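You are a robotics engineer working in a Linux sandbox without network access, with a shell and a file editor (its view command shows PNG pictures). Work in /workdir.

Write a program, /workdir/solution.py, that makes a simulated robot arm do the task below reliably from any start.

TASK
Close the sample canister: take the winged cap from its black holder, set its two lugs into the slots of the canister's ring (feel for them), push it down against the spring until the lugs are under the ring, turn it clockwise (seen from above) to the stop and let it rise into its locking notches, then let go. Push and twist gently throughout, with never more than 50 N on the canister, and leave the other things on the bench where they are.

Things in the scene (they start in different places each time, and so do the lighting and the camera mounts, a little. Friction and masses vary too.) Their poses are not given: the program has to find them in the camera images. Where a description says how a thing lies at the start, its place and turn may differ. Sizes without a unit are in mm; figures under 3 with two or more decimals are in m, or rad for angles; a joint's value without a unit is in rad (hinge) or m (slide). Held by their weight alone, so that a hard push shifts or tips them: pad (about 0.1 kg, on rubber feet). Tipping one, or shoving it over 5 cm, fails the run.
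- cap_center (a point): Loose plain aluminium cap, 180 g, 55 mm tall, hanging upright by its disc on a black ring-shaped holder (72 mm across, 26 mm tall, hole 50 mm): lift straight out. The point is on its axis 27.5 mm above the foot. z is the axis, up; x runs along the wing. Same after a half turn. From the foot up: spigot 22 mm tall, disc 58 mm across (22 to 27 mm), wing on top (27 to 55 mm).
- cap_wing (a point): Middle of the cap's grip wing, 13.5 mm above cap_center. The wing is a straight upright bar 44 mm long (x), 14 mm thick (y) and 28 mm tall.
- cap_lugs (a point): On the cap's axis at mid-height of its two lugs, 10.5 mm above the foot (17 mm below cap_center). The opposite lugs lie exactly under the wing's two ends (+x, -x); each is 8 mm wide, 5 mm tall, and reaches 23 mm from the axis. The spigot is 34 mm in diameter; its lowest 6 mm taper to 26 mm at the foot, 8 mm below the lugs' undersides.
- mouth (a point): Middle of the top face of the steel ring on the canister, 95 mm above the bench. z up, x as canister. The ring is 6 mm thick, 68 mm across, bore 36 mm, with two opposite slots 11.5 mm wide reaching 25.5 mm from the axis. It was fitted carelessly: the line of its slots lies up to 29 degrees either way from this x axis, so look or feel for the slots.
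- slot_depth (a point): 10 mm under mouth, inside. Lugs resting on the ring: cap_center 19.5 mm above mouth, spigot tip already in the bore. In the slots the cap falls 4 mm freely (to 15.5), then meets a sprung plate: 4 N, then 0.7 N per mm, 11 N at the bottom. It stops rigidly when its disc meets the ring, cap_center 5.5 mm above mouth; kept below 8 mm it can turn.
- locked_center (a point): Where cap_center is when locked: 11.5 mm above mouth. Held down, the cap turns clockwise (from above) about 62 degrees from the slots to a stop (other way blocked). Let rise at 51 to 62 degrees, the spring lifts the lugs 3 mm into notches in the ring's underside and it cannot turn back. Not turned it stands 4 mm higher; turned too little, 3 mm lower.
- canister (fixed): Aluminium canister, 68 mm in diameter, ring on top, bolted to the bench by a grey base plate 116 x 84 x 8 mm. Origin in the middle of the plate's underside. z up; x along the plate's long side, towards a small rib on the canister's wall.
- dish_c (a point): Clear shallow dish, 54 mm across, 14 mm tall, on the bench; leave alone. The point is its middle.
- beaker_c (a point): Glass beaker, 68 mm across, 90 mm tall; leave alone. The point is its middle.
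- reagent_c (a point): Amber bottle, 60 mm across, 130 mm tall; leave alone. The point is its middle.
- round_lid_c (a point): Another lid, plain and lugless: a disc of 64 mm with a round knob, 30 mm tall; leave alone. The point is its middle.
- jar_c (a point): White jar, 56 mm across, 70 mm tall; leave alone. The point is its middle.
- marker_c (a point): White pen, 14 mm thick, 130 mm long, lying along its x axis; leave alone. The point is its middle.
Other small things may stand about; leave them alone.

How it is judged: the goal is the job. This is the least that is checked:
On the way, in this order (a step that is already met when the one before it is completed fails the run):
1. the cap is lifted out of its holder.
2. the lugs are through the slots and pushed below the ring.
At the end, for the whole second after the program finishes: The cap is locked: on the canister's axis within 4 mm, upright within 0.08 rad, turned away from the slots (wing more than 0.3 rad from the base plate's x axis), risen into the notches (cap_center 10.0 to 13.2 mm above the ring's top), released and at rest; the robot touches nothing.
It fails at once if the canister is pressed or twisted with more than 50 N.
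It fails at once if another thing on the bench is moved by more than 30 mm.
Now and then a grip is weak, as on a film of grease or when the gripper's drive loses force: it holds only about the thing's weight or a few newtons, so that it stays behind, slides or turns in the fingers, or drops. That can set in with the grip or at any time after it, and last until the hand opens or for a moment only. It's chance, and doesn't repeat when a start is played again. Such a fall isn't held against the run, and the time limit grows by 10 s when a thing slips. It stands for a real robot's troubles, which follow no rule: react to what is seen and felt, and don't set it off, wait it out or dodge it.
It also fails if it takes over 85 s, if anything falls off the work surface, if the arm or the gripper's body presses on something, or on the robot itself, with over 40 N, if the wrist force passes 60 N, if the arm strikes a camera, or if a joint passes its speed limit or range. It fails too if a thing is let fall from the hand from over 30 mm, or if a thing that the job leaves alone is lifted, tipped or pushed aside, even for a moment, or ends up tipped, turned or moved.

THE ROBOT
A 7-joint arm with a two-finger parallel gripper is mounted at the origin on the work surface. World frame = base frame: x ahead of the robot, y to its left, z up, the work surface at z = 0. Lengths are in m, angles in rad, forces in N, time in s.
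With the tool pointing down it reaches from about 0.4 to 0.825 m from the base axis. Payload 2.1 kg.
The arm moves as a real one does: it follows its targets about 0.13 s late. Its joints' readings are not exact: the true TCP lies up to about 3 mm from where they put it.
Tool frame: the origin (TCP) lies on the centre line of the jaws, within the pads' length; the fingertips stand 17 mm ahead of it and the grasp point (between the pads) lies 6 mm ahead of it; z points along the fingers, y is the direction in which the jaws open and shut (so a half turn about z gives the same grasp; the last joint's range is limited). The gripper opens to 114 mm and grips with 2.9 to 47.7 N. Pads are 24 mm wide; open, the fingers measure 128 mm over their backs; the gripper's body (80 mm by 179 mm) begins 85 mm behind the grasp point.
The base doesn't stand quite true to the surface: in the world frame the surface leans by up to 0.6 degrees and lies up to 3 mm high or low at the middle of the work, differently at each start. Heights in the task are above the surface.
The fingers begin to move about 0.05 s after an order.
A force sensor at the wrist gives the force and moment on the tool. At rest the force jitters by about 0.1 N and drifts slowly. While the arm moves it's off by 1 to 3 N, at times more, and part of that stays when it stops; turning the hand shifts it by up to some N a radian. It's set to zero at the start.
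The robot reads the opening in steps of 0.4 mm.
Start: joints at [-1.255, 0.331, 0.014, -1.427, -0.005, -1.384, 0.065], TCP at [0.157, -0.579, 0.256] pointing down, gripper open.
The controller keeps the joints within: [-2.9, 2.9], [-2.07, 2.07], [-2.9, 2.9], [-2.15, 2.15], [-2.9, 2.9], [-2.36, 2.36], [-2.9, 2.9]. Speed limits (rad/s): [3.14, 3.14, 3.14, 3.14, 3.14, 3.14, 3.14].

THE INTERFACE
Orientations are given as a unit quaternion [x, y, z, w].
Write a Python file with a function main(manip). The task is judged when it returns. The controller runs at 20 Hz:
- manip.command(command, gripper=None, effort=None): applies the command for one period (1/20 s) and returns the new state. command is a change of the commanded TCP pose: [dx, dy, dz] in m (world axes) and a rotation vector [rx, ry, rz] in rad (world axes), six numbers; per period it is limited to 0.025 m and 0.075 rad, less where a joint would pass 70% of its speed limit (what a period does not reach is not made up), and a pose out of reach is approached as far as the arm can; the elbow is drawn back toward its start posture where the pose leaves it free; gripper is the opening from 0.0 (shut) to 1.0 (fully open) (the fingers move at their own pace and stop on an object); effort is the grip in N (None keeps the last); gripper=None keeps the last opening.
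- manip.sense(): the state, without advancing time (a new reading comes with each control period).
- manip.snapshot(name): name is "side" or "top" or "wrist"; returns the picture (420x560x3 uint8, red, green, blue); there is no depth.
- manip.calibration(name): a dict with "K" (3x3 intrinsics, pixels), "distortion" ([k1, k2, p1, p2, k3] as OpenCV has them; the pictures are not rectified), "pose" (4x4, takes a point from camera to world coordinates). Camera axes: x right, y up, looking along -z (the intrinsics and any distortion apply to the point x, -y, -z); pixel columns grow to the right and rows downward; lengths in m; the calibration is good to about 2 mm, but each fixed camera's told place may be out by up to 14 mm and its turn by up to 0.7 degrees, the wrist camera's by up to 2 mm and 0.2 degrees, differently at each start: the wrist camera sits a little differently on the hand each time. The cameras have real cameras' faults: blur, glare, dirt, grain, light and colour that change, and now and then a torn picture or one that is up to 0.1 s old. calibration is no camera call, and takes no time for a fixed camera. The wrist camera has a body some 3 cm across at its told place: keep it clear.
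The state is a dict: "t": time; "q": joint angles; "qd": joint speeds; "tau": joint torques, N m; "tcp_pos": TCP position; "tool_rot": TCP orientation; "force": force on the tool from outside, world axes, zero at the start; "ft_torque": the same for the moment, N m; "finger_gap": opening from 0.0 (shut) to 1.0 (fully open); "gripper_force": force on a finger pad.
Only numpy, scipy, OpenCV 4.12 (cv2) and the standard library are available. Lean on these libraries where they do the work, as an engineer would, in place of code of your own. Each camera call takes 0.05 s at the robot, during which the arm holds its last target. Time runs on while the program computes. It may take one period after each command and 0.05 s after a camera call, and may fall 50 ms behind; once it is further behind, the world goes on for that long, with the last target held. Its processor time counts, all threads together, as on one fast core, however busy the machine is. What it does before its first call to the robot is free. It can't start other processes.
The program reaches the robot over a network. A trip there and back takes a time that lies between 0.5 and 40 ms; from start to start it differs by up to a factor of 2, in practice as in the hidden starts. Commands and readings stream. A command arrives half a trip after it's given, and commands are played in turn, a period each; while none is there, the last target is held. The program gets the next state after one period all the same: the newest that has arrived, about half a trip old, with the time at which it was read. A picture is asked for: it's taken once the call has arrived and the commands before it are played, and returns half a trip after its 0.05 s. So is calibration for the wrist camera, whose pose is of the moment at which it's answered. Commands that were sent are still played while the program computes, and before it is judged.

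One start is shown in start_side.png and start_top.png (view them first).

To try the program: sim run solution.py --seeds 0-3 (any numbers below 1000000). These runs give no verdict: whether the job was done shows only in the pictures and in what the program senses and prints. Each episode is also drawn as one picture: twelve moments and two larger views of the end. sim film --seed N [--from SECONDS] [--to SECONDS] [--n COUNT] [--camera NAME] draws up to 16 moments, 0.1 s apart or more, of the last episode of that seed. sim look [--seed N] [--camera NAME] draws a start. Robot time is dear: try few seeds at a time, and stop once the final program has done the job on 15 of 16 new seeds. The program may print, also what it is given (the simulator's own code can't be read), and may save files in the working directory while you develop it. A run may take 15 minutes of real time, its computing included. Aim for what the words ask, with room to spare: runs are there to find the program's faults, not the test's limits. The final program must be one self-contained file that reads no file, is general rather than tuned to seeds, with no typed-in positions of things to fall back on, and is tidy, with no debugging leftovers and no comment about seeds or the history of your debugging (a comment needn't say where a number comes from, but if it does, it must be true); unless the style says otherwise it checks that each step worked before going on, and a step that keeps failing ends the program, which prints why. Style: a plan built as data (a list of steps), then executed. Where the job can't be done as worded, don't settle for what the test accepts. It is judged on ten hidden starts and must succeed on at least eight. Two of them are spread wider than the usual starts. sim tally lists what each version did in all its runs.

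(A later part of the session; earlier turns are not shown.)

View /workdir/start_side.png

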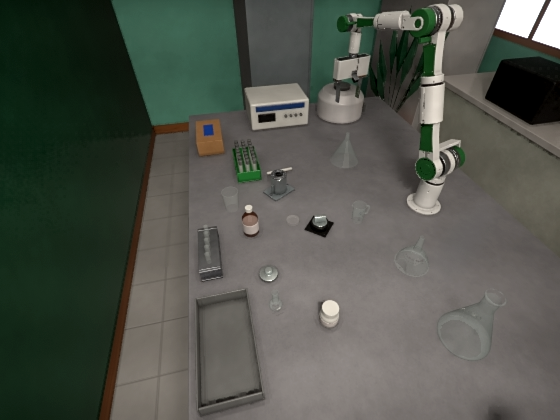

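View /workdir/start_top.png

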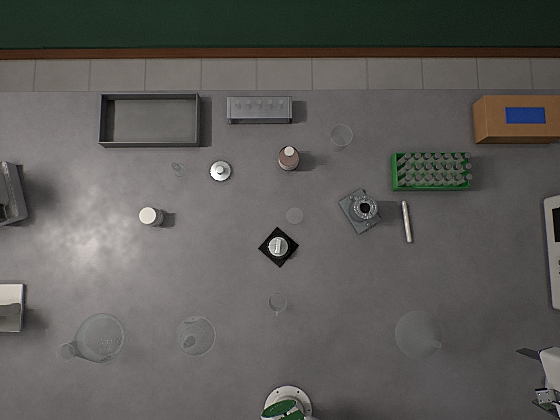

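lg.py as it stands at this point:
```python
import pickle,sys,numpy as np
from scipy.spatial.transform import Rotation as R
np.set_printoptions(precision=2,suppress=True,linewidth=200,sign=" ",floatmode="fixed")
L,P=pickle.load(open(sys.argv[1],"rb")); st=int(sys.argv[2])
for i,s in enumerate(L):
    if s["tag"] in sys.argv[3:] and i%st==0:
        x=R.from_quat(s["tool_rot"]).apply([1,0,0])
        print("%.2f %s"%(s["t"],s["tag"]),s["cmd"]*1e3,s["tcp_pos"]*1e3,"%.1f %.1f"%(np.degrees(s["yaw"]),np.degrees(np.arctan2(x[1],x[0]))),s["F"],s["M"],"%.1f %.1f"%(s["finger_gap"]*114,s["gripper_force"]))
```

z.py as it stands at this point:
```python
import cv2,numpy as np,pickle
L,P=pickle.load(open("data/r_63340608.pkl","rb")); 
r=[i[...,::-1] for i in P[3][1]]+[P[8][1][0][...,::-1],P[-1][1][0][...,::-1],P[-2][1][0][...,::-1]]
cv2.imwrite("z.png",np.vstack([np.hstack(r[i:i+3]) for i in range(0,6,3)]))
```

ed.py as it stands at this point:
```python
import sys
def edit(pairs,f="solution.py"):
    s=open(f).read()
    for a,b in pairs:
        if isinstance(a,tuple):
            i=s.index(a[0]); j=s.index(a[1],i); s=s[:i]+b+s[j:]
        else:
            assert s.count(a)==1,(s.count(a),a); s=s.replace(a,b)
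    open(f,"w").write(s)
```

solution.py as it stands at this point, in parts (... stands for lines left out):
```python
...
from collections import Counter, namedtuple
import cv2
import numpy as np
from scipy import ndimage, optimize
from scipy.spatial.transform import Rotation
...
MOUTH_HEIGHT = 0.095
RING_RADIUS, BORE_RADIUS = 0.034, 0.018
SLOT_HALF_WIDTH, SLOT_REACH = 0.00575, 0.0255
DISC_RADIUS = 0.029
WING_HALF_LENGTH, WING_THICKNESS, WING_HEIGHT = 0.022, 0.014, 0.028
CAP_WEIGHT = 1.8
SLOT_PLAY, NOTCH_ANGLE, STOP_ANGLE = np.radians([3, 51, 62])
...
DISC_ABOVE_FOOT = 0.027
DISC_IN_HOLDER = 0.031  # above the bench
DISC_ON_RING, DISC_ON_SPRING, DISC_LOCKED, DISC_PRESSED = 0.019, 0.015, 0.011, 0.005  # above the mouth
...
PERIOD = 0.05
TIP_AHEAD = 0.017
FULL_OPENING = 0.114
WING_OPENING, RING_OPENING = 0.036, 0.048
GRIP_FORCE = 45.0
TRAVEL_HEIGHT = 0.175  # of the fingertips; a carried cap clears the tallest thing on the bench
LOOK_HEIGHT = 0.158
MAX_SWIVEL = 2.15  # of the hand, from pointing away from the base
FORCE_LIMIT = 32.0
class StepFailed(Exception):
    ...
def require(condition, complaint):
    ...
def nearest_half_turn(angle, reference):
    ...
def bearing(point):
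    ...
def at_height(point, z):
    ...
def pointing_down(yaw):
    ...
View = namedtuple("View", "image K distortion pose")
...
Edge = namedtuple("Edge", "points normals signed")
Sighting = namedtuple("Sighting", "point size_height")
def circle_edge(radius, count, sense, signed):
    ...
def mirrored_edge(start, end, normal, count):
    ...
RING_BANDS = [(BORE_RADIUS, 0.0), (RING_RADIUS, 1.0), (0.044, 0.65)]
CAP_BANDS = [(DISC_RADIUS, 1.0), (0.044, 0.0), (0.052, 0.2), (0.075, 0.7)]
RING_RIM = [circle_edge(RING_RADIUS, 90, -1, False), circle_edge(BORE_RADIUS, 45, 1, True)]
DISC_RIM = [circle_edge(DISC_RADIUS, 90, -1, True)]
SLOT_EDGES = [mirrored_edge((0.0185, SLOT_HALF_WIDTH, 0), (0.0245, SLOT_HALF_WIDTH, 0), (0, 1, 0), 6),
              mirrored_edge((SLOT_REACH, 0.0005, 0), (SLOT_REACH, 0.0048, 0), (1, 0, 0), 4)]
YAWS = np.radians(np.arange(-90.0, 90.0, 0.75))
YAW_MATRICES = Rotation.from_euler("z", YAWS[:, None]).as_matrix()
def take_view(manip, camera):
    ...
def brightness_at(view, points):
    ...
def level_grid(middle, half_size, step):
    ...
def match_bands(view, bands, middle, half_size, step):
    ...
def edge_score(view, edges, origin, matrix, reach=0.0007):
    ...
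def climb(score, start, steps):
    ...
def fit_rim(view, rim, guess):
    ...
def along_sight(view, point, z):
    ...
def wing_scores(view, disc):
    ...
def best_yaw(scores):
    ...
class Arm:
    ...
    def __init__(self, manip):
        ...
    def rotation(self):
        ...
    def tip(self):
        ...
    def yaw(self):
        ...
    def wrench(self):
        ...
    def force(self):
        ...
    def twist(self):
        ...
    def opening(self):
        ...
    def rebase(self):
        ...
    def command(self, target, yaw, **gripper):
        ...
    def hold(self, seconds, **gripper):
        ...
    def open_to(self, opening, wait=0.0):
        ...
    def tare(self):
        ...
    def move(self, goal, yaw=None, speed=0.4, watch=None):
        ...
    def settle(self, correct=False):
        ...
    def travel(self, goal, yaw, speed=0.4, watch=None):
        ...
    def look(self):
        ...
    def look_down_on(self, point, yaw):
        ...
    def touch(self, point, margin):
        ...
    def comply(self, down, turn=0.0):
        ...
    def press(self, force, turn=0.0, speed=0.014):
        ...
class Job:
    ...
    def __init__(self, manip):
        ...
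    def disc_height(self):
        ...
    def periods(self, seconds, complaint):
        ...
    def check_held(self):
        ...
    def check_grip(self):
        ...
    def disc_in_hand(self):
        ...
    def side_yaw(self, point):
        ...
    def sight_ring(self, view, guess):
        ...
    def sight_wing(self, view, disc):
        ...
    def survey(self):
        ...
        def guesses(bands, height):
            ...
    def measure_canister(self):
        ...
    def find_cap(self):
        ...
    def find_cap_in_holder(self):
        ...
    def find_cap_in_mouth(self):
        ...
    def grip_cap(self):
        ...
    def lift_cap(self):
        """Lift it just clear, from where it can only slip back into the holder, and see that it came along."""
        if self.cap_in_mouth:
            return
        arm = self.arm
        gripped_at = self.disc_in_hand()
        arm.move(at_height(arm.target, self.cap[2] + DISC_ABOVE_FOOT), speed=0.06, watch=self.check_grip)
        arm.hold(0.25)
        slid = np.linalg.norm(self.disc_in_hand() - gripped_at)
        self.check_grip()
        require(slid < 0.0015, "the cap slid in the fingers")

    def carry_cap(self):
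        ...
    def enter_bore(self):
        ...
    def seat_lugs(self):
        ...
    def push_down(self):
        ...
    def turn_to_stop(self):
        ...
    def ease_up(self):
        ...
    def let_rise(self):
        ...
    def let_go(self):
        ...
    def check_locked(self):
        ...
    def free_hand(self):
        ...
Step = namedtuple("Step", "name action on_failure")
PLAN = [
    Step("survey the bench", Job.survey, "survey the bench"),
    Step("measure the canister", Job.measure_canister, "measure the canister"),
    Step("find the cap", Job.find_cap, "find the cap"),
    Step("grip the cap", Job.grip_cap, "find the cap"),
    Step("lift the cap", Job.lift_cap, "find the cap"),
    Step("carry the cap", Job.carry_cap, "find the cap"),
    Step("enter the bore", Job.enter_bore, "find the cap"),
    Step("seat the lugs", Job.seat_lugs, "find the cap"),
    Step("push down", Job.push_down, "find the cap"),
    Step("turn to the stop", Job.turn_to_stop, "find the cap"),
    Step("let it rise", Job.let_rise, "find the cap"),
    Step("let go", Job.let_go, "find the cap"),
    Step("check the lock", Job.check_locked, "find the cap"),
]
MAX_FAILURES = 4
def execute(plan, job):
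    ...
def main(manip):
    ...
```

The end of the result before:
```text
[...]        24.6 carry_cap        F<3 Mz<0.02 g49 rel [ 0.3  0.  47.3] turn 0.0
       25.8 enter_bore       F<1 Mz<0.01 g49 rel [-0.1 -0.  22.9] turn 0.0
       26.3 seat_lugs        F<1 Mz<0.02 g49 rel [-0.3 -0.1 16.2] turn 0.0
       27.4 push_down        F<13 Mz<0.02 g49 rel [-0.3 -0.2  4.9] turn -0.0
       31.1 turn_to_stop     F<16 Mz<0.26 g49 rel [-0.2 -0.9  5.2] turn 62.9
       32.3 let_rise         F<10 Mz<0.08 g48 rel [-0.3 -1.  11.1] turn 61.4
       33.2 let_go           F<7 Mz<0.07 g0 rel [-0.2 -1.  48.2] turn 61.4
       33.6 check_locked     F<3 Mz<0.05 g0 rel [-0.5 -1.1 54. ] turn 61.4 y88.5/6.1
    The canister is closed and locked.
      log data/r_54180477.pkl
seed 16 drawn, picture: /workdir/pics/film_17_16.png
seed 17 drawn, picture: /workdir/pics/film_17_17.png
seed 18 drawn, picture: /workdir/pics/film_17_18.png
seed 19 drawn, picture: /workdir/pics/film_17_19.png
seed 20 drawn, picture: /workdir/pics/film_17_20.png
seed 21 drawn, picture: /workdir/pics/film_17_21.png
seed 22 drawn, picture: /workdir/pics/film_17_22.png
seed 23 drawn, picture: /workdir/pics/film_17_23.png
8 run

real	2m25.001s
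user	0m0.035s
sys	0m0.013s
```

```bash
cd /workdir; python3 lg.py data/r_34312000.pkl 2 carry_cap
cat > inj1.py <<'E'
def main(m):
    s=Spy(m); job=Job(s); n=[0]
    for st in PLAN[:5]: st.action(job)
    a=job.arm; when=np.random.default_rng().integers(12,42); P=[None]
    def watch():
        n[0]+=1
        if n[0]==when: a.manip.m.command(np.zeros(6),gripper=0.2); P[0]=a.tip; print("open at",when,a.tip*1e3)
        if n[0]>when+4: raise StepFailed("x")
    job.check_held=watch
    try: job.carry_cap()
    except StepFailed: pass
    a.open_to(FULL_OPENING); a.hold(1.0)
    a.look_down_on(P[0],job.side_yaw(P[0]))
    a.move(np.array([0.3,-0.45,0.22]),-1.0); a.settle(); take_view(s,"top")
    f="data/d_%d.pkl"%(time.time_ns()//1000%10**8); print("  log",f); pickle.dump((LOG,PICS),open(f,"wb"))
E
cat solution.py dev.py inj1.py > run_inj.py; sim run run_inj.py --seeds 30-33 | grep -v '^      *[0-9]'
```

```text
18.98 carry_cap [ 618.33  237.20   77.12] [ 618.12  237.23   76.43] -51.8 -51.7 [-0.01 -1.17 -0.75] [-0.00 -0.01  0.01] 13.7 49.0
19.08 carry_cap [ 618.33  237.20   89.34] [ 617.68  237.13   82.75] -51.8 -51.7 [ 0.19 -0.59  0.51] [-0.01 -0.00  0.01] 13.7 49.0
19.18 carry_cap [ 618.33  237.20  111.34] [ 617.83  237.16   98.64] -51.8 -51.7 [-0.74  0.62  0.43] [ 0.00  0.00  0.00] 14.1 13.7
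19.28 carry_cap [ 618.33  237.20  140.67] [ 618.26  237.31  123.40] -51.8 -51.7 [ 0.99  0.45  2.32] [ 0.00  0.00  0.00] 13.7 45.0
19.38 carry_cap [ 618.33  237.20  167.56] [ 618.96  237.45  151.83] -51.8 -51.7 [ 1.28  1.85  2.57] [-0.00 -0.01  0.01] 13.7 45.0
19.48 carry_cap [ 618.33  237.20  184.67] [ 619.38  237.52  175.18] -51.8 -51.7 [-0.66 -0.86  2.26] [ 0.00  0.00 -0.00] 13.7 45.0
19.58 carry_cap [ 618.33  237.20  192.00] [ 619.26  237.44  189.03] -51.8 -51.7 [-0.36 -0.47  1.43] [ 0.00 -0.00  0.00] 13.7 45.0
19.68 carry_cap [ 614.78  229.72  192.00] [ 619.26  236.16  193.73] -51.0 -51.4 [-0.16 -0.35  0.75] [ 0.04  0.03 -0.00] 13.7 45.0
19.78 carry_cap [ 606.51  212.26  192.00] [ 613.69  225.53  194.79] -49.2 -50.4 [ 0.44  0.84  1.04] [ 0.04  0.01  0.01] 13.7 45.0
19.88 carry_cap [ 593.52  184.83  192.00] [ 603.84  206.16  194.74] -46.4 -48.1 [-0.40  2.41 -0.14] [ 0.11 -0.02  0.01] 13.7 45.0
19.98 carry_cap [ 576.98  149.92  192.00] [ 590.15  175.73  195.13] -42.8 -45.0 [ 3.21  2.24  0.79] [ 0.04 -0.01 -0.02] 13.7 45.0
20.08 carry_cap [ 560.44  115.01  192.00] [ 574.74  140.36  195.68] -39.2 -41.7 [-2.35 -0.73  0.96] [-0.01  0.00  0.02] 13.7 45.0
20.18 carry_cap [ 543.90   80.10  192.00] [ 558.47  104.94  195.91] -35.6 -38.2 [-1.90 -3.62  1.97] [ 0.00 -0.00  0.01] 13.7 45.0
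20.28 carry_cap [ 527.36   45.19  192.00] [ 541.80   69.63  196.07] -32.0 -34.5 [-0.41 -0.26  0.27] [-0.00 -0.00  0.01] 13.7 45.0
20.38 carry_cap [ 510.82   10.28  192.00] [ 524.84   34.42  196.13] -28.5 -30.8 [-0.11 -1.93  0.04] [ 0.00  0.00  0.02] 13.7 45.0
20.48 carry_cap [494.28 -24.63 192.00] [507.81  -0.74 196.16] -24.9 -27.1 [ 1.98 -1.51  0.15] [-0.01 -0.00  0.02] 13.7 45.0
20.58 carry_cap [481.29 -52.05 192.00] [491.76 -34.91 196.22] -22.1 -24.1 [ 3.09 -0.85 -1.56] [-0.03 -0.01  0.02] 13.7 45.0
20.68 carry_cap [473.02 -69.51 192.00] [479.07 -63.55 196.53] -20.3 -22.0 [ 0.75 -1.30 -0.21] [-0.19  0.06  0.04] 13.7 45.0
20.78 carry_cap [469.47 -76.99 192.00] [472.24 -75.37 196.27] -19.5 -20.7 [-1.45 -2.36  0.42] [-0.11  0.08  0.02] 13.7 45.0
20.88 carry_cap [469.47 -76.99 185.31] [470.59 -79.76 193.48] -19.5 -20.1 [ 0.23 -1.03  0.53] [-0.05 -0.00  0.03] 13.7 45.0
20.98 carry_cap [469.47 -76.99 171.93] [470.74 -77.92 184.33] -19.5 -19.6 [ 1.51 -0.96  0.94] [-0.05  0.00  0.02] 13.7 45.0
21.08 carry_cap [469.47 -76.99 160.77] [470.73 -74.14 171.15] -19.5 -19.3 [ 1.47  0.82 -0.80] [ 0.16 -0.02  0.02] 13.7 45.0
21.18 carry_cap [469.47 -76.99 158.54] [469.69 -75.34 162.98] -19.5 -19.4 [ 0.68 -0.43 -0.23] [ 0.00  0.00  0.01] 13.7 45.0
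21.28 carry_cap [469.47 -76.99 158.54] [469.68 -76.16 160.87] -19.5 -19.4 [ 0.67 -0.66  0.17] [-0.01  0.01  0.01] 13.7 45.0
21.38 carry_cap [469.47 -76.99 158.54] [469.86 -76.40 160.45] -19.5 -19.5 [ 0.01 -0.55  0.90] [ 0.01  0.00  0.01] 13.7 45.0
21.48 carry_cap [469.88 -76.44 160.34] [469.84 -76.52 160.23] -19.5 -19.5 [ 0.30 -0.49  0.79] [ 0.01  0.01  0.02] 13.7 45.0
21.58 carry_cap [469.47 -76.99 158.54] [469.70 -76.86 158.98] -19.5 -19.5 [ 0.21 -0.98  0.19] [ 0.00 -0.01  0.02] 13.7 45.0
21.68 carry_cap [469.47 -76.99 158.54] [469.42 -77.14 158.32] -19.5 -19.5 [ 0.24 -0.71  0.56] [ 0.00 -0.00  0.02] 13.7 45.0
21.78 carry_cap [469.47 -76.99 158.54] [469.38 -77.26 158.16] -19.5 -19.5 [ 0.12 -0.79  0.49] [ 0.00 -0.00  0.02] 13.7 45.0
seed 30: stopped at 21.19 s: the program stopped with an error, or used up its computing time (21.19 s, 0.14 s of it while the program computed)
  peaks (forces smoothed over 0.04 s; joint_speed as a share of its limit): {'wrist_N': 5.48, 'joint_speed': 0.48}
  printed:
    Traceback (most recent call last):
      File "/workdir/run_inj.py", line 692, in main
        for st in PLAN[:5]: st.action(job)
                            ~~~~~~~~~^^^^^
      File "/workdir/run_inj.py", line 665, in f
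        try: return st.action(job)
                    ~~~~~~~~~^^^^^
      File "/workdir/run_inj.py", line 480, in lift_cap
        self.check_grip()
        ~~~~~~~~~~~~~~~^^
      File "/workdir/run_inj.py", line 363, in check_grip
        require(self.arm.state["gripper_force"] > 0.5 * GRIP_FORCE, "the grip is weak")
        ~~~~~~~^^^^^^^^^^^^^^^^^^^^^^^^^^^^^^^^^^^^^^^^^^^^^^^^^^^^^^^^^^^^^^^^^^^^^^^^
      File "/workdir/run_inj.py", line 45, in require
        raise StepFailed(complaint)
    program.StepFailed: the grip is weak
seed 31: ran (29.19 s, 0.12 s of it while the program computed)
  peaks (forces smoothed over 0.04 s; joint_speed as a share of its limit): {'wrist_N': 4.33, 'joint_speed': 0.49}
  printed:
    open at 34 [ 582.4 -148.9  176.8]
      log data/d_46014023.pkl
seed 32: ran (30.09 s, 0.11 s of it while the program computed)
  peaks (forces smoothed over 0.04 s; joint_speed as a share of its limit): {'wrist_N': 6.64, 'joint_speed': 0.47}
  printed:
    open at 39 [ 585.6 -121.9  143.1]
      log data/d_46041206.pkl
seed 33: stopped at 21.62 s: the program stopped with an error, or used up its computing time (21.62 s, 0.18 s of it while the program computed)
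  peaks (forces smoothed over 0.04 s; joint_speed as a share of its limit): {'wrist_N': 4.91, 'joint_speed': 0.46}
  printed:
    Traceback (most recent call last):
      File "/workdir/run_inj.py", line 692, in main
        for st in PLAN[:5]: st.action(job)
                            ~~~~~~~~~^^^^^
      File "/workdir/run_inj.py", line 665, in f
        try: return st.action(job)
                    ~~~~~~~~~^^^^^
      File "/workdir/run_inj.py", line 481, in lift_cap
        require(slid < 0.0015, "the cap slid in the fingers")
        ~~~~~~~^^^^^^^^^^^^^^^^^^^^^^^^^^^^^^^^^^^^^^^^^^^^^^
      File "/workdir/run_inj.py", line 45, in require
        raise StepFailed(complaint)
    program.StepFailed: the cap slid in the fingers
seed 30 drawn, picture: /workdir/pics/film_21_30.png
seed 31 drawn, picture: /workdir/pics/film_21_31.png
seed 32 drawn, picture: /workdir/pics/film_21_32.png
seed 33 drawn, picture: /workdir/pics/film_21_33.png
4 run
```

```bash
cd /workdir; cat > z.py <<'E'
import cv2,numpy as np,pickle,glob
r=[]
for f in sorted(glob.glob("data/d_*.pkl")):
    L,P=pickle.load(open(f,"rb")); r.append(np.hstack([P[-2][1][0][...,::-1],P[-1][1][0][...,::-1]]))
cv2.imwrite("z.png",np.vstack(r))
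E
python3 z.py; sim film --seed 31 --from 22.5 --to 25 --n 12 --camera wrist
```

View /workdir/z.png

```text
picture: /workdir/pics/part_0_31.png
```

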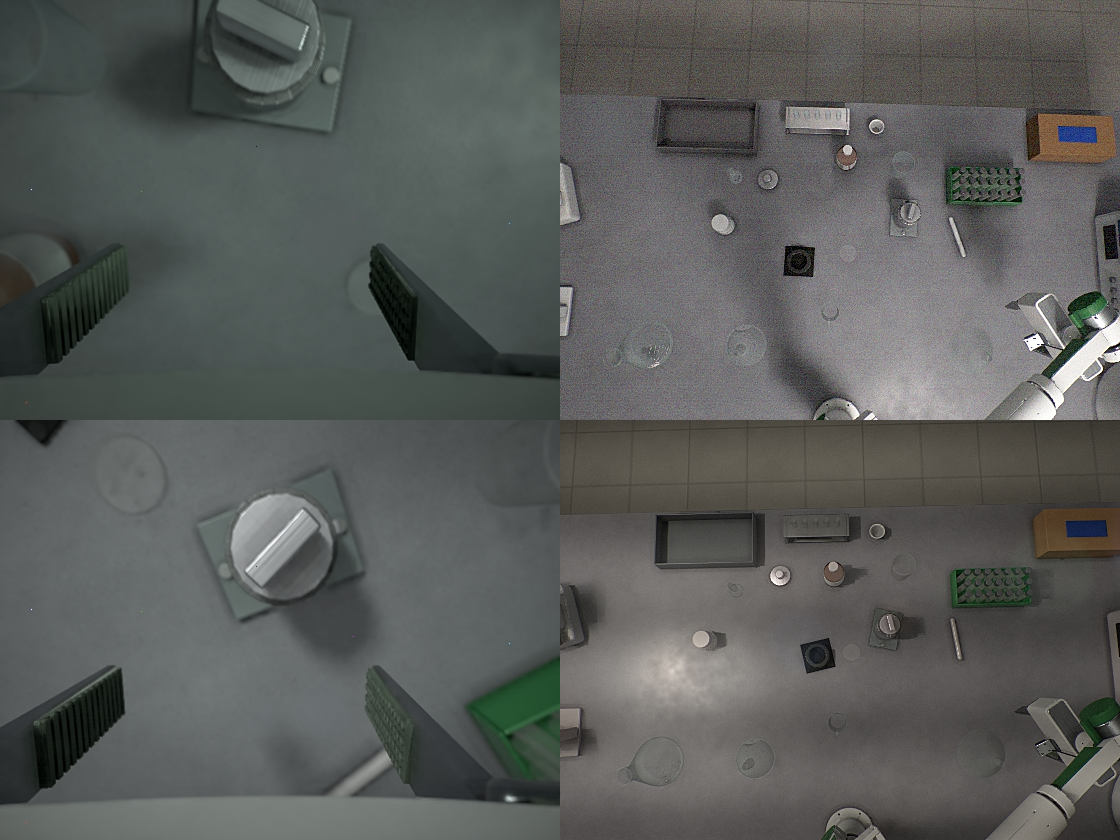

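```bash
cd /workdir; cat > p2.py <<'E'
from ed import edit
edit([
('''        slid = np.linalg.norm(self.disc_in_hand() - gripped_at)
''','''        slid = abs(self.disc_in_hand()[0] - gripped_at[0])
'''),("slid < 0.0015","slid < 0.0022")])
E
python3 p2.py
cat > inj1.py <<'E'
def main(m):
    s=Spy(m); job=Job(s); n=[0]
    execute(PLAN[:5],job)
    a=job.arm; frac=np.random.default_rng().uniform(0.05,0.7); P=[None]
    def watch():
        u=np.linalg.norm((a.tip-job.cap)[:2])/np.linalg.norm((job.mouth-job.cap)[:2])
        if u>frac or n[0]: n[0]+=1
        if n[0]==1: a.manip.m.command(np.zeros(6),gripper=0.2); print("open at",frac,a.tip*1e3)
        if n[0]==3: P[0]=a.tip
        if n[0]>6: raise StepFailed("x")
    job.check_held=watch
    try: job.carry_cap()
    except StepFailed: pass
    a.open_to(FULL_OPENING); a.hold(0.5)
    a.look_down_on(P[0],job.side_yaw(P[0]))
    a.look_down_on(P[0]+[0.0,0.05,0],a.target_yaw)
    a.move(np.array([0.3,-0.45,0.22]),-1.0); a.settle(); take_view(s,"top")
    f="data/d_%d.pkl"%(time.time_ns()//1000%10**8); print("  log",f); pickle.dump((LOG,PICS),open(f,"wb"))
E
rm data/d_*; cat solution.py dev.py inj1.py > run_inj.py; sim run run_inj.py --seeds 33-37 | grep -v -e survey -e measure_ -e find_cap
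cat > z.py <<'E'
import cv2,numpy as np,pickle,glob
r=[]
for f in sorted(glob.glob("data/d_*.pkl")):
    L,P=pickle.load(open(f,"rb")); r.append(np.hstack([P[k][1][0][...,::-1] for k in (-3,-2,-1)]))
cv2.imwrite("z.png",np.vstack(r))
E
python3 z.py
```

View /workdir/z.png

```text
seed 33: ran (31.31 s, 0.14 s of it while the program computed)
  peaks (forces smoothed over 0.04 s; joint_speed as a share of its limit): {'wrist_N': 4.79, 'joint_speed': 0.58}
  printed:
       20.4 grip_cap         F<5 Mz<0.12 g47 cap [527.9 245.2  29.3]
       21.4 lift_cap         F<1 Mz<0.01 g47 r0.50/z33 [ 0.3 -0.6] r0.52/z59 [2.2 0.4]
    open at 0.2326833986240497 [556.6 139.1 178.3]
      log data/d_34681865.pkl
seed 34: ran (39.11 s, 0.17 s of it while the program computed)
  peaks (forces smoothed over 0.04 s; joint_speed as a share of its limit): {'wrist_N': 10.74, 'joint_speed': 0.48}
  printed:
       20.2 grip_cap         F<6 Mz<0.04 g47 cap [ 548.4 -157.3   27.4]
       20.4 lift_cap         F<1 Mz<0.01 g13 r0.54/z32 [ 0.2 -0.9]
    20.4 s: 'lift the cap' failed: the grip is weak
       28.1 grip_cap         F<5 Mz<0.04 g49 cap [ 549.2 -156.4   27.4]
       29.1 lift_cap         F<1 Mz<0.01 g49 r0.54/z32 [-1.2 -1.1] r0.58/z57 [-0.4 -0.8]
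    open at 0.44287058606112045 [503.7  24.4 177.3]
      log data/d_60222240.pkl
seed 35: ran (28.67 s, 0.16 s of it while the program computed)
  peaks (forces smoothed over 0.04 s; joint_speed as a share of its limit): {'wrist_N': 5.21, 'joint_speed': 0.46}
  printed:
       17.9 grip_cap         F<5 Mz<0.09 g45 cap [568.3 147.1  31.6]
       18.9 lift_cap         F<1 Mz<0.01 g45 r0.41/z36 [ 0.6 -0.6] r0.37/z60 [0.7 0.6]
    open at 0.6657912025346938 [538.1 -73.6 176.5]
      log data/d_34631862.pkl
seed 36: ran (31.57 s, 0.1 s of it while the program computed)
  peaks (forces smoothed over 0.04 s; joint_speed as a share of its limit): {'wrist_N': 7.61, 'joint_speed': 0.68}
  printed:
       19.7 grip_cap         F<8 Mz<0.16 g49 cap [ 616.7 -234.1   32. ]
       20.7 lift_cap         F<8 Mz<0.02 g45 r0.48/z34 [0.3 0.8] r0.54/z62 [0.7 1. ]
    open at 0.6993922677219196 [451.4 119.4 179.7]
      log data/d_42418657.pkl
seed 37: ran (31.31 s, 0.1 s of it while the program computed)
  peaks (forces smoothed over 0.04 s; joint_speed as a share of its limit): {'wrist_N': 7.0, 'joint_speed': 0.7}
  printed:
       20.5 grip_cap         F<8 Mz<0.03 g49 cap [520.2  92.7  28.5]
       21.5 lift_cap         F<2 Mz<0.03 g49 r0.48/z32 [-0.3 -0.3] r0.42/z58 [ 0.6 -0.2]
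    open at 0.4571450040083572 [495.4 -46.7 178.6]
      log data/d_90997105.pkl
seed 33 drawn, picture: /workdir/pics/film_26_33.png
seed 34 drawn, picture: /workdir/pics/film_26_34.png
seed 35 drawn, picture: /workdir/pics/film_26_35.png
seed 36 drawn, picture: /workdir/pics/film_26_36.png
seed 37 drawn, picture: /workdir/pics/film_26_37.png
5 run
```

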